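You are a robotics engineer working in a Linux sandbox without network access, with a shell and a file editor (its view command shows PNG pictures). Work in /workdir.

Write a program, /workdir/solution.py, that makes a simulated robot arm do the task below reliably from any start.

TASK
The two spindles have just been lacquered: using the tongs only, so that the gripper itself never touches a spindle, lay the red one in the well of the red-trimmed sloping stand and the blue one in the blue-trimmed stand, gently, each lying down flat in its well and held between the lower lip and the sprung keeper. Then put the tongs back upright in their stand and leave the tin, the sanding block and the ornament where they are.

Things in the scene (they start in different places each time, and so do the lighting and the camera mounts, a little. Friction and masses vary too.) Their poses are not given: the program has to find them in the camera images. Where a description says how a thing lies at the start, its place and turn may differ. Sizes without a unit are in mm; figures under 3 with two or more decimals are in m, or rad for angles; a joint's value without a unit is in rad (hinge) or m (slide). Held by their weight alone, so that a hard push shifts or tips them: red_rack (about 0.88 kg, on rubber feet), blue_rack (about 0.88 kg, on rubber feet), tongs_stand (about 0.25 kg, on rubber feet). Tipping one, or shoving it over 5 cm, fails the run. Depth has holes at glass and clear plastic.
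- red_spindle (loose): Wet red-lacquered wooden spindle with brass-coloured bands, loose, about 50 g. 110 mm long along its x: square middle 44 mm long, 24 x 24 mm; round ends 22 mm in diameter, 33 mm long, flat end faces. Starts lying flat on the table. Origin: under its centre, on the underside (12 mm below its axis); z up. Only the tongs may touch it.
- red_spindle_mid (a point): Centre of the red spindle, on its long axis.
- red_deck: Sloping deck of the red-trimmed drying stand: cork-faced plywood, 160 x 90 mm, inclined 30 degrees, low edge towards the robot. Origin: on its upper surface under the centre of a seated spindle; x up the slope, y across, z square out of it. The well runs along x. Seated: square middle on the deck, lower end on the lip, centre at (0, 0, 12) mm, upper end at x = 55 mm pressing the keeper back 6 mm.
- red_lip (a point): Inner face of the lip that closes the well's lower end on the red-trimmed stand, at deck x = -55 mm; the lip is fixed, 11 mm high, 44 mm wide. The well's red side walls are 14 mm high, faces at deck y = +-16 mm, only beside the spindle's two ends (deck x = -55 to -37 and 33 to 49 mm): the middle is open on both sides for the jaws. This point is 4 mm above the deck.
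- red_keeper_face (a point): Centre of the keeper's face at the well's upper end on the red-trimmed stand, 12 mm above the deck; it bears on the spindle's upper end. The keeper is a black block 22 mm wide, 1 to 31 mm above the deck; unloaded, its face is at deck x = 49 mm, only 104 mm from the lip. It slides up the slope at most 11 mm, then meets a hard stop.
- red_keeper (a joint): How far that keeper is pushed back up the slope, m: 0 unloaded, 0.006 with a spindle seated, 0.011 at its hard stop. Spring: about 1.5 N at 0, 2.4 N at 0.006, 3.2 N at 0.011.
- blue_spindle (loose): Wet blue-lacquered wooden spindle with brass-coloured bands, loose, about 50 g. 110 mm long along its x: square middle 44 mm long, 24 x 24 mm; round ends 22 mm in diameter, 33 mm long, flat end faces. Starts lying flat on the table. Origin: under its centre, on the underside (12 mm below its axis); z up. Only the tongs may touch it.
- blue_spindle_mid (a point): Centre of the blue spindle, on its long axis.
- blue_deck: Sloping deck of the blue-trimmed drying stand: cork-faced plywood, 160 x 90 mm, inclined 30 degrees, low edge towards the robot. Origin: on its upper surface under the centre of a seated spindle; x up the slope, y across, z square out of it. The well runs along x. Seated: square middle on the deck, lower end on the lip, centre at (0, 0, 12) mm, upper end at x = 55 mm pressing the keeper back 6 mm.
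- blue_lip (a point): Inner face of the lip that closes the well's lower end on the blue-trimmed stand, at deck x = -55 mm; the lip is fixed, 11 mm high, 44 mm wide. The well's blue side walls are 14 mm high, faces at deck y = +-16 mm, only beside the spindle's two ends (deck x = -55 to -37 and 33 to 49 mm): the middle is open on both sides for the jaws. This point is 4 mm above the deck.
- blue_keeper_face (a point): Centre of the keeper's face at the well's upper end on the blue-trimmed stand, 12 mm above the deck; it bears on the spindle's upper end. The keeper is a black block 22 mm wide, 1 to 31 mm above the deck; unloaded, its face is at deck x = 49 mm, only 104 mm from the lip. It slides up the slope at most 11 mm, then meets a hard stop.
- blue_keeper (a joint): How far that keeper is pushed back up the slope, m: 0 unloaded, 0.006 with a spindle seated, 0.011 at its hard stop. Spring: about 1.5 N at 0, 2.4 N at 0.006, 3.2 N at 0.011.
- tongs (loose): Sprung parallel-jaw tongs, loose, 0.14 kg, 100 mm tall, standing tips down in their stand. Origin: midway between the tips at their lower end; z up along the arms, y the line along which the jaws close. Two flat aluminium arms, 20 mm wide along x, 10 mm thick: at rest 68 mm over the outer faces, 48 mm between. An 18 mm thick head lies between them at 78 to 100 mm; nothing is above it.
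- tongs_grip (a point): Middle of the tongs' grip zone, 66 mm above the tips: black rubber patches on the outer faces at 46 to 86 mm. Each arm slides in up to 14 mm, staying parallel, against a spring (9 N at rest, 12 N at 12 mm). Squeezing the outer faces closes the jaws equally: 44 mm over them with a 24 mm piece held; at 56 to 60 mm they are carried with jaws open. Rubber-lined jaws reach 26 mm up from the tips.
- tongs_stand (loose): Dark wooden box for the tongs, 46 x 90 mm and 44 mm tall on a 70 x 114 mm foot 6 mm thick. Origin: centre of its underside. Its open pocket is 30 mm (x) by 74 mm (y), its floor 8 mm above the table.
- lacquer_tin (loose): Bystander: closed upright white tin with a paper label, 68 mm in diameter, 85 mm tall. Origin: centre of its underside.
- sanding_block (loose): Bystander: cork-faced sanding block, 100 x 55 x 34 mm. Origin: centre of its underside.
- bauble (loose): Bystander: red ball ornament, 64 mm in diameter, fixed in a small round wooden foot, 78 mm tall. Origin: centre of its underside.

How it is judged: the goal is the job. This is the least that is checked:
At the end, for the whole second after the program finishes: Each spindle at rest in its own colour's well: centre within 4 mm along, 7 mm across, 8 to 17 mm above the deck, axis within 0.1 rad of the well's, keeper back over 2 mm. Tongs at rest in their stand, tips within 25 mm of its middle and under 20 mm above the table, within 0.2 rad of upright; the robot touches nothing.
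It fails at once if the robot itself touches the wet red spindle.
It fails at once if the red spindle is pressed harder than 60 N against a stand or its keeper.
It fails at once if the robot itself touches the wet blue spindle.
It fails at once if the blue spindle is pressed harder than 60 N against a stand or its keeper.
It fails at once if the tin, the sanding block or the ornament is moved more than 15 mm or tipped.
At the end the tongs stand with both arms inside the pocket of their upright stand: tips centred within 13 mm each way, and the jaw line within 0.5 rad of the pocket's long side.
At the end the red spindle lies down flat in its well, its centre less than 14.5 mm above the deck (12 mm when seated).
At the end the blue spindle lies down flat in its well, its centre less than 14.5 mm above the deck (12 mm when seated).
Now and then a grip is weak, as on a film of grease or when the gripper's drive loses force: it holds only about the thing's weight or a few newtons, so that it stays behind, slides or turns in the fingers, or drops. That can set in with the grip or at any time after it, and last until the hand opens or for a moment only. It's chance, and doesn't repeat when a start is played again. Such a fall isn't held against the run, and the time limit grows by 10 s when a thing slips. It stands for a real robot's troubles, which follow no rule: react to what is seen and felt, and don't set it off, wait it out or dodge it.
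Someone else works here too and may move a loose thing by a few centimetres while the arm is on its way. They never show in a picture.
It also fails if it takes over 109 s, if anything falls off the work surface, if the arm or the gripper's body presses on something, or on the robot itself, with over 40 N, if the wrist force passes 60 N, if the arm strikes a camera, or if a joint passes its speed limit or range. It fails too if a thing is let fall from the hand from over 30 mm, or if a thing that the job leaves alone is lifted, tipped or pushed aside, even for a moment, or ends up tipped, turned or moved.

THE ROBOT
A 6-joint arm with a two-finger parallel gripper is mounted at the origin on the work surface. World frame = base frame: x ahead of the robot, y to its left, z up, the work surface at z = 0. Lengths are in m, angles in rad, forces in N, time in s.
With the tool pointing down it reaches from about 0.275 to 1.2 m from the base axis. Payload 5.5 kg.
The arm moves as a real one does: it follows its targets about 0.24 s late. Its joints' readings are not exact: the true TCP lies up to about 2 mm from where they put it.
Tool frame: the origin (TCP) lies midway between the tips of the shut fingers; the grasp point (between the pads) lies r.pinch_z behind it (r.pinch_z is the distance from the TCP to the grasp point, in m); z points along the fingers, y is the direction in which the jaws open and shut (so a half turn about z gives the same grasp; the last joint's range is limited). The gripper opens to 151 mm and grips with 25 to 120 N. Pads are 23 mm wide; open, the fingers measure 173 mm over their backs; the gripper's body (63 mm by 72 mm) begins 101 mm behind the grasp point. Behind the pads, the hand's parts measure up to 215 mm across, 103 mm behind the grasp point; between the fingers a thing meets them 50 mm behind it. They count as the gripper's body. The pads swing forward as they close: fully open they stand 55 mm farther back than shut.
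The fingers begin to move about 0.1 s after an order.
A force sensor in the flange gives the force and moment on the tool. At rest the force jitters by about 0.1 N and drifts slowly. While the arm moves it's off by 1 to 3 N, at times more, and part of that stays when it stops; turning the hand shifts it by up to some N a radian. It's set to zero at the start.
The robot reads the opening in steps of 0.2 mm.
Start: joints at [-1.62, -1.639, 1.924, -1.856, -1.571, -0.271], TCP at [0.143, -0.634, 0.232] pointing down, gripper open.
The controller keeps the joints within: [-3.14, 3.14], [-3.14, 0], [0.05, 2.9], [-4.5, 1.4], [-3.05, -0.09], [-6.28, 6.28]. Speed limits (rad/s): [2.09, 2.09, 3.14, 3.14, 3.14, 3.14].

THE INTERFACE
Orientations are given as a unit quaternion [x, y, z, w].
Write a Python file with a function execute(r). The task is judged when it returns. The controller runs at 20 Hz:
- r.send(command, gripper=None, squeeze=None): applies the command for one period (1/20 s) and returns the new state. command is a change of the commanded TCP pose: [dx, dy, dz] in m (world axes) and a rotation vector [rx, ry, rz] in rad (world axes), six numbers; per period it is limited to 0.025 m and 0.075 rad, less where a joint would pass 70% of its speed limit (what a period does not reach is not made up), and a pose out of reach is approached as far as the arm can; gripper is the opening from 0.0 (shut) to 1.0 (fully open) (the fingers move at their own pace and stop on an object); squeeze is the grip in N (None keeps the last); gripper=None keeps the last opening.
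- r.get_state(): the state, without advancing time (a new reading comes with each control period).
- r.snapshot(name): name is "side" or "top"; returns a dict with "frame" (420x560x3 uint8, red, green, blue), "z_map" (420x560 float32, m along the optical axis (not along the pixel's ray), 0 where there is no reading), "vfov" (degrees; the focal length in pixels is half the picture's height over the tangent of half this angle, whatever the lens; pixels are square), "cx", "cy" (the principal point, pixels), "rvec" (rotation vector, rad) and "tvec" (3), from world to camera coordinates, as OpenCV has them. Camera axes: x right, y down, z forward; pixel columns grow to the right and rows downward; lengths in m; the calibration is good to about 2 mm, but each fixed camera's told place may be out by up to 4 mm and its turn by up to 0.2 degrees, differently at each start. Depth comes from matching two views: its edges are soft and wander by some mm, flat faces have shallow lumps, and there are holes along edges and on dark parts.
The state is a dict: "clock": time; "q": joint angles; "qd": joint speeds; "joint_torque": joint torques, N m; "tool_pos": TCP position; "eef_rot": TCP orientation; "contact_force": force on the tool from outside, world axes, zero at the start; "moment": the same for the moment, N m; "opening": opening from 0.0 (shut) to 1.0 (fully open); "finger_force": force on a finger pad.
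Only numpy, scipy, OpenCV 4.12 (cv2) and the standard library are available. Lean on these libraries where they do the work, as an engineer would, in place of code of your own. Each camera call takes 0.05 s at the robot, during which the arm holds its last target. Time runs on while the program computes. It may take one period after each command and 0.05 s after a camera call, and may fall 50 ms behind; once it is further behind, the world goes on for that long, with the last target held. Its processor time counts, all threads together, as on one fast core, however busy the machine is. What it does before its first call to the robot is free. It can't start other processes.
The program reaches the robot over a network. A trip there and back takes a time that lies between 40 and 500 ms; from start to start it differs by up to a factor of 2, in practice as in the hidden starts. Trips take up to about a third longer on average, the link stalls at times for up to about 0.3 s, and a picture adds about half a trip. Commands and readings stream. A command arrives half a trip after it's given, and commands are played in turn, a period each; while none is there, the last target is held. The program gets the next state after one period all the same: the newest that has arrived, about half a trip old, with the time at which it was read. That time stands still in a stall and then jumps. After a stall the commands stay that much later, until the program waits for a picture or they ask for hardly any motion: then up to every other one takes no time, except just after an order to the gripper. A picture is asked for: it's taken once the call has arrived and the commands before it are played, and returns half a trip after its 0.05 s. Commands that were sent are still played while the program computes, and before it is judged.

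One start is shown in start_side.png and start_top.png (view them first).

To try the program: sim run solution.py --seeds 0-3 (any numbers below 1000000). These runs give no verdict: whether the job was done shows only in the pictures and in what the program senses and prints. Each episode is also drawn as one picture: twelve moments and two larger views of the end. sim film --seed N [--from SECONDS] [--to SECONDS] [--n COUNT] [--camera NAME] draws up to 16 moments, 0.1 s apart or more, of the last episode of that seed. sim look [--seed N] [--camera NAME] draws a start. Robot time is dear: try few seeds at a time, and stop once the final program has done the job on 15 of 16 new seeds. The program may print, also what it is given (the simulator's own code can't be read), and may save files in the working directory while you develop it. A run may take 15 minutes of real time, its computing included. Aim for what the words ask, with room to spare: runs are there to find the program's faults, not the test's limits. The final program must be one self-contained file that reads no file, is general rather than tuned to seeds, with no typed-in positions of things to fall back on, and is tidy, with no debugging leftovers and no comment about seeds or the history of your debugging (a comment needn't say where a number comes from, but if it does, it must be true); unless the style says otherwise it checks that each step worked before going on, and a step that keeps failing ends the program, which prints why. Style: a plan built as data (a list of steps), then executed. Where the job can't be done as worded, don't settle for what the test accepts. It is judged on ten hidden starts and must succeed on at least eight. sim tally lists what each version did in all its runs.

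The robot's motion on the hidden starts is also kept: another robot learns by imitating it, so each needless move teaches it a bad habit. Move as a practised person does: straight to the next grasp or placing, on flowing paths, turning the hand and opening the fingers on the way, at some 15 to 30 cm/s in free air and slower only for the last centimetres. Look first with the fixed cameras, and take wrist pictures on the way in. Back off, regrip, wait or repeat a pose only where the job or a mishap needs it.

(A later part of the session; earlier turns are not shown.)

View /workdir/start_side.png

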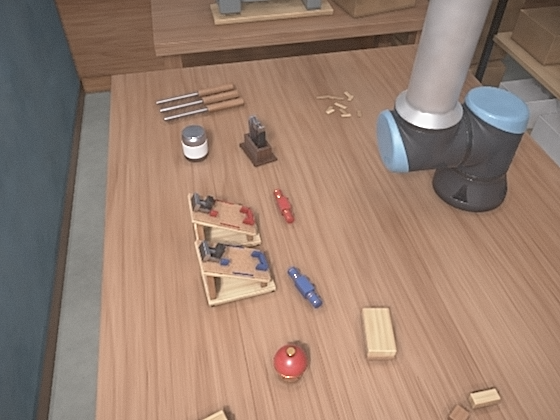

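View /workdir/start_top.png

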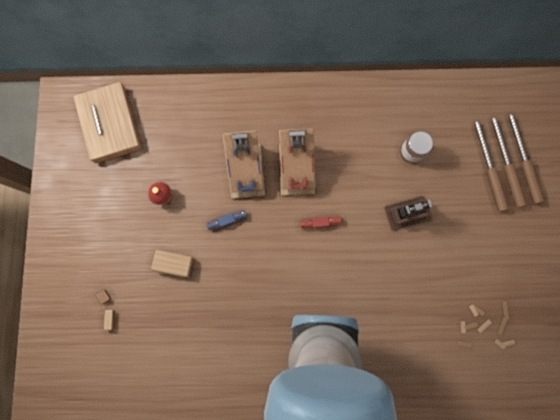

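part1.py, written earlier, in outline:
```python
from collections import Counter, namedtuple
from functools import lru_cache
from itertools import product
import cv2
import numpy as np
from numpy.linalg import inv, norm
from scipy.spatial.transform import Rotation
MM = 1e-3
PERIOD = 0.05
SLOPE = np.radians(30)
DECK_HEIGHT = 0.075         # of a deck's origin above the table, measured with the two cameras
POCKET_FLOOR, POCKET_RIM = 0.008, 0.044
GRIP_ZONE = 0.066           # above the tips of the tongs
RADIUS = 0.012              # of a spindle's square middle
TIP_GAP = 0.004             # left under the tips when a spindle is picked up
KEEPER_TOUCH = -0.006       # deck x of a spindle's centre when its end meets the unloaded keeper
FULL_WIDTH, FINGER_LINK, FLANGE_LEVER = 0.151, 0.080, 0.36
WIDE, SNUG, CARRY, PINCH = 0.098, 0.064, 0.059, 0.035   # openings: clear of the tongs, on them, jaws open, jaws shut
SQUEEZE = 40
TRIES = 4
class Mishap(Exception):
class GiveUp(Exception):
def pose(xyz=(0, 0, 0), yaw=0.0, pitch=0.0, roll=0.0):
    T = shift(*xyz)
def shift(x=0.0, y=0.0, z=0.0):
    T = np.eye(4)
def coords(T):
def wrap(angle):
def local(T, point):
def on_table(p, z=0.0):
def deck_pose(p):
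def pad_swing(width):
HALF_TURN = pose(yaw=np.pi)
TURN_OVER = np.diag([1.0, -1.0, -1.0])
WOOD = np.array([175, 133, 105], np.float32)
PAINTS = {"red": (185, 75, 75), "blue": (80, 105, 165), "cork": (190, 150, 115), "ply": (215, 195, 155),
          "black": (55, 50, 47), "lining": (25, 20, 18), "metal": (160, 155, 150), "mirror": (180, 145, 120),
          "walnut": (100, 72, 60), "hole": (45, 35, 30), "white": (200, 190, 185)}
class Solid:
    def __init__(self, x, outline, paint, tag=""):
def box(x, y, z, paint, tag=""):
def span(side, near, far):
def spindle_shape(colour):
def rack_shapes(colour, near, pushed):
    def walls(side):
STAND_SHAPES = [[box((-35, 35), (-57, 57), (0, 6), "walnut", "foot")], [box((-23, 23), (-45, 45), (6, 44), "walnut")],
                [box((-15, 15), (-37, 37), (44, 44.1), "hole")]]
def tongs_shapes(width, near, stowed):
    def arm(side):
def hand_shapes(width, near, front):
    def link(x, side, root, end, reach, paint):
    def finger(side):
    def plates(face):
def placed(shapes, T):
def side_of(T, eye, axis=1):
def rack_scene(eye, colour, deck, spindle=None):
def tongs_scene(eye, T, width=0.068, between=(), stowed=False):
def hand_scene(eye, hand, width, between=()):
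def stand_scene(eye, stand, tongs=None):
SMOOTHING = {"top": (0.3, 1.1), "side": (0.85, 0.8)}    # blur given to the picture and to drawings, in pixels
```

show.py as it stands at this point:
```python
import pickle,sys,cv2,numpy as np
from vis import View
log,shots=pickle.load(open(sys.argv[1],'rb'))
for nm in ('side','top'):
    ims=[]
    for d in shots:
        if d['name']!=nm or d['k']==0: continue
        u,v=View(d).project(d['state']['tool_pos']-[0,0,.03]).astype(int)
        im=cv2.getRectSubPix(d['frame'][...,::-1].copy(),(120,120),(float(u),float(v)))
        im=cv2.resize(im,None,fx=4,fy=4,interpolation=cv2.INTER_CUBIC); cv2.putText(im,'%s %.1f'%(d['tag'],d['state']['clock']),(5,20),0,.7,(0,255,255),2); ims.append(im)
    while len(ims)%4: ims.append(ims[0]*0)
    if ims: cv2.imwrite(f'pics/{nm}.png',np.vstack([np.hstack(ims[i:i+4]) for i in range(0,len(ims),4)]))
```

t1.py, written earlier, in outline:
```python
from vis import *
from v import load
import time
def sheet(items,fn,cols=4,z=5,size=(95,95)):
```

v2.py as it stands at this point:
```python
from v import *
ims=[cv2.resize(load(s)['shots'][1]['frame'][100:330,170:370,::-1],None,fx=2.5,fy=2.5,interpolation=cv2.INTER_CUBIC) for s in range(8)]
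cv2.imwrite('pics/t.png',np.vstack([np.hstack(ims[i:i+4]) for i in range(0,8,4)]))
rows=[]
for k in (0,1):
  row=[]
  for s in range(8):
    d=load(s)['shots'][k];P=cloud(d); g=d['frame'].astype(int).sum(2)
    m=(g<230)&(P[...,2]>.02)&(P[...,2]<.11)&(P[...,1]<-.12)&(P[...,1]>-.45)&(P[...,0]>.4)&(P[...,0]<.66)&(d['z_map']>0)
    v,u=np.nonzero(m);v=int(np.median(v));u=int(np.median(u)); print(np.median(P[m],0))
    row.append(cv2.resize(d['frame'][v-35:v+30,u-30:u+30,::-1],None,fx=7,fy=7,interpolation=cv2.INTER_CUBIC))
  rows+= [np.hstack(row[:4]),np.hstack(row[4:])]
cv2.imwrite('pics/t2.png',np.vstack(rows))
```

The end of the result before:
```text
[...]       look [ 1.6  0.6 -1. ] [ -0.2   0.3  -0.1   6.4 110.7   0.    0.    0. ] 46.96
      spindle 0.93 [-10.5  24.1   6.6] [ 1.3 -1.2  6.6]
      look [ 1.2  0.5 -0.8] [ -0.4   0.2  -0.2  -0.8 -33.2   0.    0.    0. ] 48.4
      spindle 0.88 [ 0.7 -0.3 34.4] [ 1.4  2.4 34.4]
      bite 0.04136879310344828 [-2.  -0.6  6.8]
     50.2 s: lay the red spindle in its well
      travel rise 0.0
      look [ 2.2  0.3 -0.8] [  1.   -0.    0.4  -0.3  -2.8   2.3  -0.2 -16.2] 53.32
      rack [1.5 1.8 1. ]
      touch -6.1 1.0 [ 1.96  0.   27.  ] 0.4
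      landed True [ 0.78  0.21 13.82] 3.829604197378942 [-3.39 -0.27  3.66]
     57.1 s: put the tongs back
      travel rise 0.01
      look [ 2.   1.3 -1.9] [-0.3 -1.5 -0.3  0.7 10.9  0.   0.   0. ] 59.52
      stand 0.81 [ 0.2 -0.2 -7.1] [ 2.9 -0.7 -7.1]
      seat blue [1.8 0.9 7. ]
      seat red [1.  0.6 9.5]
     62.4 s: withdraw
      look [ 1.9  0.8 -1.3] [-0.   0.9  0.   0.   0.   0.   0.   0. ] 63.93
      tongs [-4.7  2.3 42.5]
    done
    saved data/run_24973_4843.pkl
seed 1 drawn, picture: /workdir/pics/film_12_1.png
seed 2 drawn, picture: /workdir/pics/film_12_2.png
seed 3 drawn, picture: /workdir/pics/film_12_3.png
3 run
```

```bash
cd /workdir; cat > show.py <<'E'
import pickle,sys,cv2,numpy as np
from part1 import View
ims=[]
for fn in sys.argv[1:]:
    log,shots=pickle.load(open(fn,'rb'))
    for d in shots:
        if d['name']!='side' or d['k']==0: continue
        u,v=View('side',d).project(d['state']['tool_pos']-[0,0,.04]).astype(int)
        im=cv2.getRectSubPix(d['frame'][...,::-1].copy(),(100,110),(float(u),float(v)))
        im=cv2.resize(im,None,fx=3.3,fy=3.3,interpolation=cv2.INTER_CUBIC); cv2.putText(im,'%s %.1f'%(d['tag'],d['state']['clock']),(5,20),0,.7,(0,255,255),2); ims.append(im)
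while len(ims)%6: ims.append(ims[0]*0)
cv2.imwrite(f'pics/side.png',np.vstack([np.hstack(ims[i:i+6]) for i in range(0,len(ims),6)]))
E
python3 show.py data/run_24963_4840.pkl data/run_24973_4843.pkl
cat > t6.py <<'E'
from part1 import *
import pickle,glob
np.set_printoptions(suppress=True,precision=1)
from t1 import sheet
dbg=[]
def sc(eye,p,t):
    h,f,pf=p[3:6]
    S=[[box((-35, 35), (-57, 57), (0, f), "walnut", "foot")], [box((-23, 23), (-45, 45), (f, h), "walnut")],[box((-15, 15), (-37, 37), (h, h+.1), "hole")]]
    return placed(S,on_table(p))+(tongs_scene(eye,on_table(p,pf*MM),stowed=True) if t else [])
for fn,p0,o in [('data/run_24963_4840.pkl',(.5,-.251,.3),0),('data/run_24973_4843.pkl',(.549,-.176,-.48),0),('data/run_24952_4841.pkl',(.536,-.206,-.11),0)]:
    log,shots=pickle.load(open(fn,'rb'))
    for d in shots:
        if d['k']==0 or d['tag'][:3]in('put',):
            V=View(d['name'],d); t=d['k']==0; p=np.r_[locate(V,lambda e,p:sc(e,np.r_[p,46,6,8],t),np.array(p0),.03,.02,[0])[0],46,6,8]
            p=fit([V],lambda e,p:sc(e,p,t),p,[MM,MM,.02,1,1,1],rounds=20); print(d['name'],t,p*[1e3,1e3,1e3,1,1,1])
            c=Canvas(V,sc(V.eye,p,t),8); c.equations(lambda p:sc(V.eye,p,t),p,[.001]*6); dbg.append((c.image,c.paint(sc(V.eye,p,t),c.backdrop,c.colours),0))
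sheet(dbg,'pics/t.png',cols=3,z=5,size=(70,60))
E
python3 t6.py
```

View /workdir/pics/side.png

View /workdir/pics/t.png

```text
top True [ 496.6 -246.9  313.8   55.7    8.7    7.9]
side True [ 498.8 -253.3  292.7   44.7    6.1    5.7]
side False [ 498.6 -252.3  291.6   44.6    5.6    8. ]
side False [ 498.4 -252.4  291.1   44.9    6.     8. ]
top True [ 547.7 -178.8 -485.6   39.6   11.3    4.1]
side True [ 544.5 -179.3 -488.9   46.2    4.    16.4]
side False [ 544.8 -178.  -497.9   46.9    4.7    8. ]
side False [ 544.9 -178.8 -497.8   46.2    3.7    8. ]
side False [ 545.3 -179.4 -495.4   45.4    3.1    8. ]
top True [ 532.6 -210.  -108.9   52.9   16.6   13.1]
side True [ 537.9 -199.3 -110.8   45.8    6.4    7.2]
side False [ 537.6 -202.5 -109.9   42.6    5.1    8. ]
```

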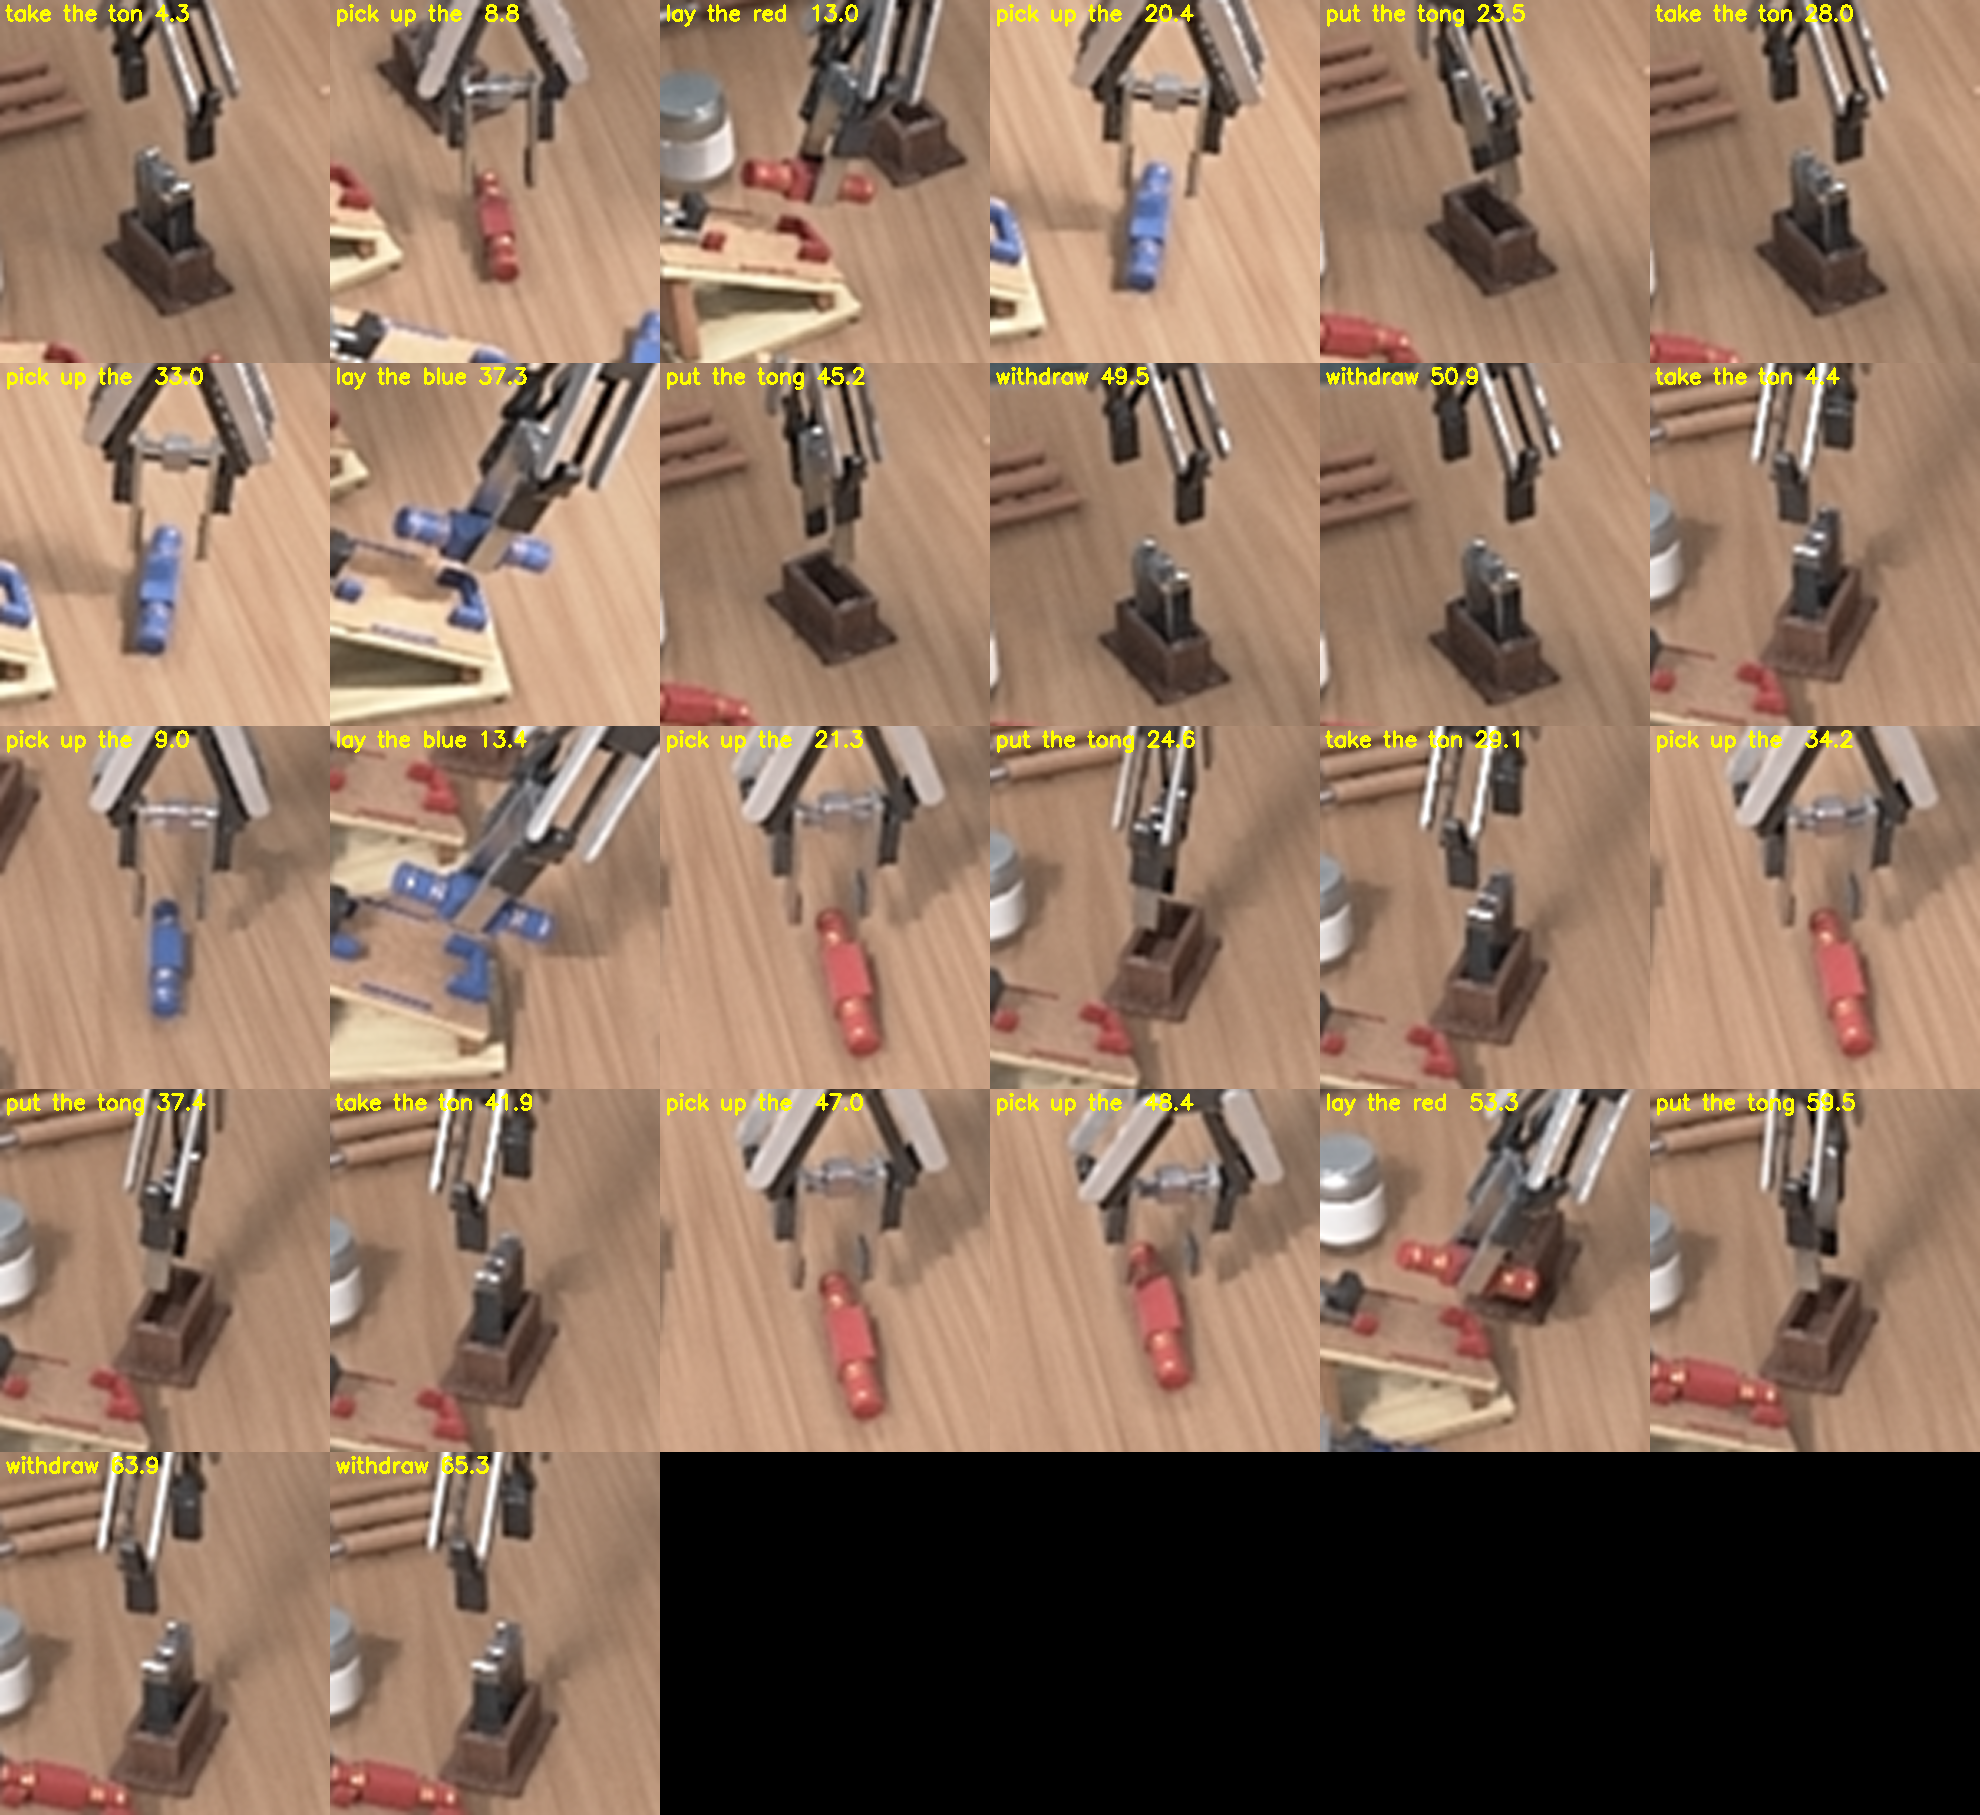

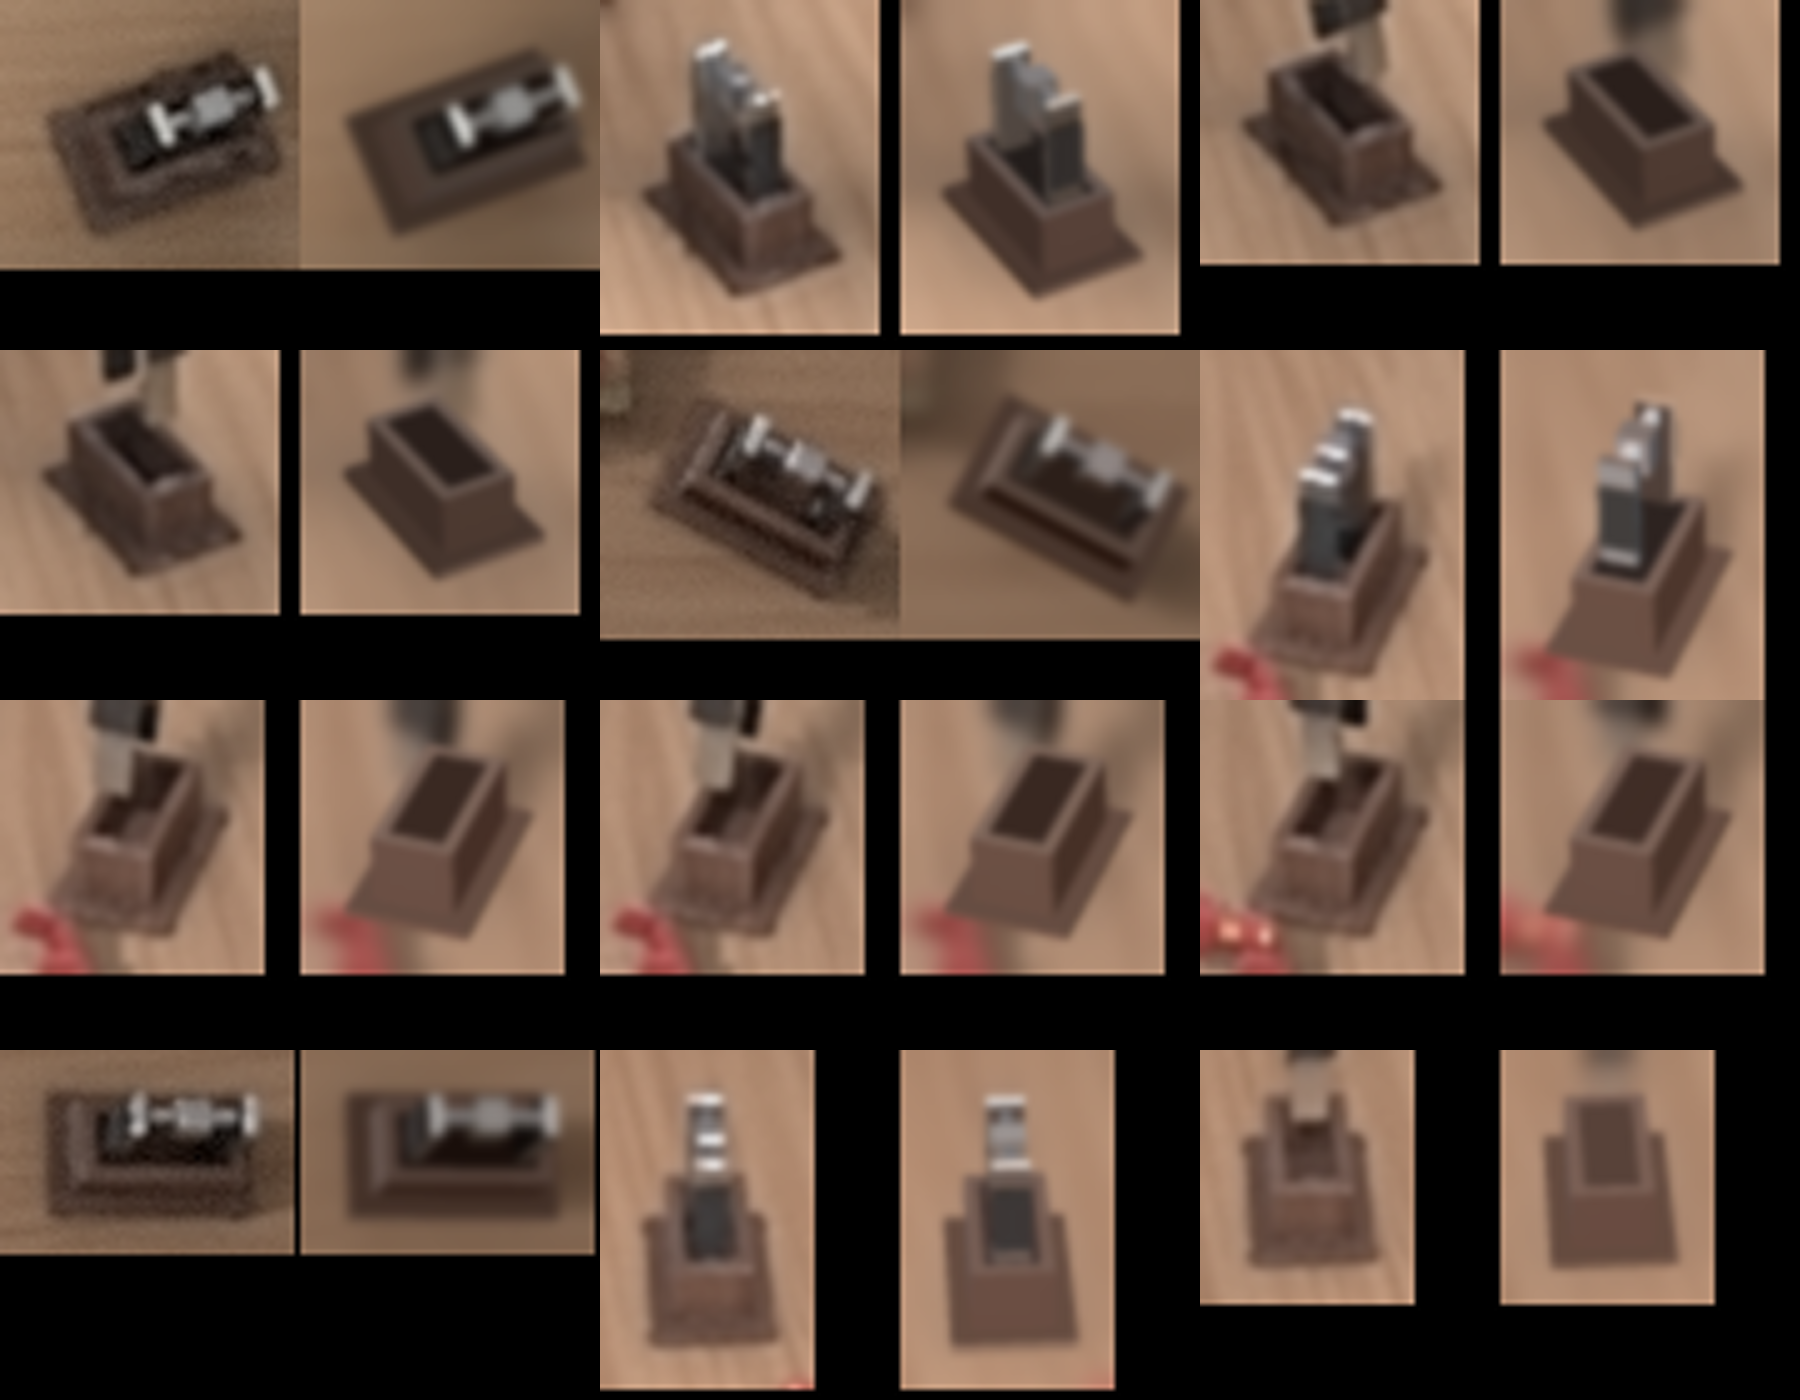

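```bash
cd /workdir; cat > t7.py <<'E'
import devsol
from devsol import *
import pickle,glob
np.set_printoptions(suppress=True,precision=1,linewidth=200)
from t1 import sheet
TG=dict(hx=8.,hy=9.,hz0=78.,hz1=100.,rx=4.,rz0=85.,rz1=93.,top=100.,ai=7.,ao=2.,li=10.,lz=26.,lz0=0.,px=10.)
def tongs_shapes(width, near, stowed):
    g=TG
    half, low, paint = width / 2, 36 * stowed, "metal" if stowed else "mirror"
    def arm(side):
        inner = [[box((-g['rx'], g['rx']), span(side, g['hy'], half - g['ai']), (g['rz0'], g['rz1']), "metal", "rod")]]
        if not stowed:
            inner.append([box((-10, 10), span(side, half - g['li'], half - g['ai']), (g['lz0'], g['lz']), "lining")])
        return inner + [[box((-10, 10), span(side, half - g['ai'], half - g['ao']), (low, g['top']), paint, side == near)],
                        [box((-g['px'], g['px']), span(side, half - g['ao'], half), (low or 46, 86), "black", "patch")]]
    return arm(-near)[::-1] + [[box((-g['hx'], g['hx']), (-g['hy'], g['hy']), (g['hz0'], g['hz1']), "metal", "head")]], arm(near)
devsol.tongs_shapes=tongs_shapes
def handpose(s):
    H=np.eye(4); H[:3,3]=s['tool_pos']; H[:3,:3]=Rotation.from_quat(s['eef_rot']).as_matrix()@TURN_OVER; return H
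obs=[]
for fn,p0,o in [('data/run_24963_4840.pkl',(.5,-.251,.3),(1.3,-.2,0)),('data/run_24973_4843.pkl',(.546,-.178,-.48),(1.8,.7,-1.2)),('data/run_24952_4841.pkl',(.537,-.203,-.11),(-5,-2.2,3.2))]:
    log,shots=pickle.load(open(fn,'rb'))
    for d in shots:
        V=View(d['name'],d,np.array(o)*MM if d['k'] else np.zeros(3))
        if d['k']==0:
            obs.append(['S',V,lambda e,p:stowed_scene(e,p),np.array(p0),[MM,MM,.02]])
        elif d['tag'][:3] in('put','pic'):
            def sc(e,p,s=d['state'],V=V):
                w=s['opening']*.151; h=moved(handpose(s),p[:2]@V.axes[:2])
                return hand_scene(e,h,w,tongs_scene(e,h@shift(p[2],0,.018+pad_swing(w)-.066),w))
            obs.append([d['tag'][:3],V,sc,np.zeros(3),[MM]*3])
keys=list(TG); G0=dict(TG)
for it in range(4):
    Hs=0;gs=0
    for o in obs:
        TG.update(G0); o[3]=fit([o[1]],o[2],o[3],o[4],rounds=4)
        def f(p): TG.update(zip(keys,p[3:])); return o[2](o[1].eye,p[:3])
        p=np.r_[o[3],[G0[k] for k in keys]]
        H,g=Canvas(o[1],f(p),8).equations(f,p,np.r_[o[4],[1]*len(keys)])
        K=H[3:,:3]@inv(H[:3,:3]+np.eye(3)*.1); Hs=Hs+H[3:,3:]-K@H[:3,3:]; gs=gs+g[3:]-K@g[:3]
    G0=dict(zip(keys,(np.array([G0[k] for k in keys])+np.clip(1.3*np.linalg.solve(Hs+np.eye(len(keys))*2,gs),-2,2)).round(1).tolist())); print(G0)
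TG.update(G0); dbg=[]
for o in obs:
    V=o[1]; print(o[0],o[3]*1e3); sc=o[2]; p=o[3]
    c=Canvas(V,sc(V.eye,p),8); c.equations(lambda p:sc(V.eye,p),p,[.001]*3); dbg.append((c.image[-65:],c.paint(sc(V.eye,p),c.backdrop,c.colours)[-65:],0))
sheet(dbg[:15],'pics/t.png',cols=3,z=4.5,size=(65,70))
E
OMP_NUM_THREADS=1 python3 t7.py
```

View /workdir/pics/t.png

```text
{'hx': 7.9, 'hy': 8.5, 'hz0': 79.3, 'hz1': 98.2, 'rx': 4.7, 'rz0': 83.5, 'rz1': 93.6, 'top': 98.8, 'ai': 6.9, 'ao': 2.1, 'li': 9.3, 'lz': 25.6, 'lz0': 0.6, 'px': 9.9}
{'hx': 7.9, 'hy': 8.3, 'hz0': 79.7, 'hz1': 96.8, 'rx': 4.8, 'rz0': 82.8, 'rz1': 93.8, 'top': 98.1, 'ai': 6.9, 'ao': 2.1, 'li': 9.2, 'lz': 25.3, 'lz0': 0.6, 'px': 10.0}
{'hx': 7.8, 'hy': 8.3, 'hz0': 79.6, 'hz1': 96.1, 'rx': 4.7, 'rz0': 82.5, 'rz1': 93.8, 'top': 97.8, 'ai': 6.9, 'ao': 2.0, 'li': 9.2, 'lz': 25.1, 'lz0': 0.5, 'px': 10.0}
{'hx': 7.6, 'hy': 8.4, 'hz0': 79.3, 'hz1': 95.6, 'rx': 4.6, 'rz0': 82.3, 'rz1': 93.8, 'top': 97.6, 'ai': 6.9, 'ao': 2.0, 'li': 9.2, 'lz': 24.9, 'lz0': 0.4, 'px': 10.0}
S [ 497.1 -247.7  316.3]
S [ 498.6 -253.7  291.4]
pic [ 0.1 -0.2  0.6]
pic [-0.2  0.1  2.3]
put [0.7 0.3 1.2]
pic [-0.2 -0.1  1.3]
put [0.5 0.1 0.6]
S [ 547.5 -178.7 -489.7]
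S [ 545.1 -180.1 -474.9]
pic [0.1 0.1 1.2]
pic [-0.1  0.5  1.4]
put [ 0.2 -0.9  1.2]
pic [-0.2  0.5 -0.7]
put [ 0.2 -0.8 -1.3]
pic [-0.2  0.5  0.4]
pic [-0.6  0.4  0.3]
put [ 0.1 -1.3 -1.1]
S [ 534.5 -212.2 -113.3]
S [ 537.5 -201.9 -110.3]
pic [-0.9  0.1 -2.8]
pic [-0.3  0.7 -2.5]
pic [ 0.5 -1.1 -3.2]
put [-0.6  0.5 -1.9]
```

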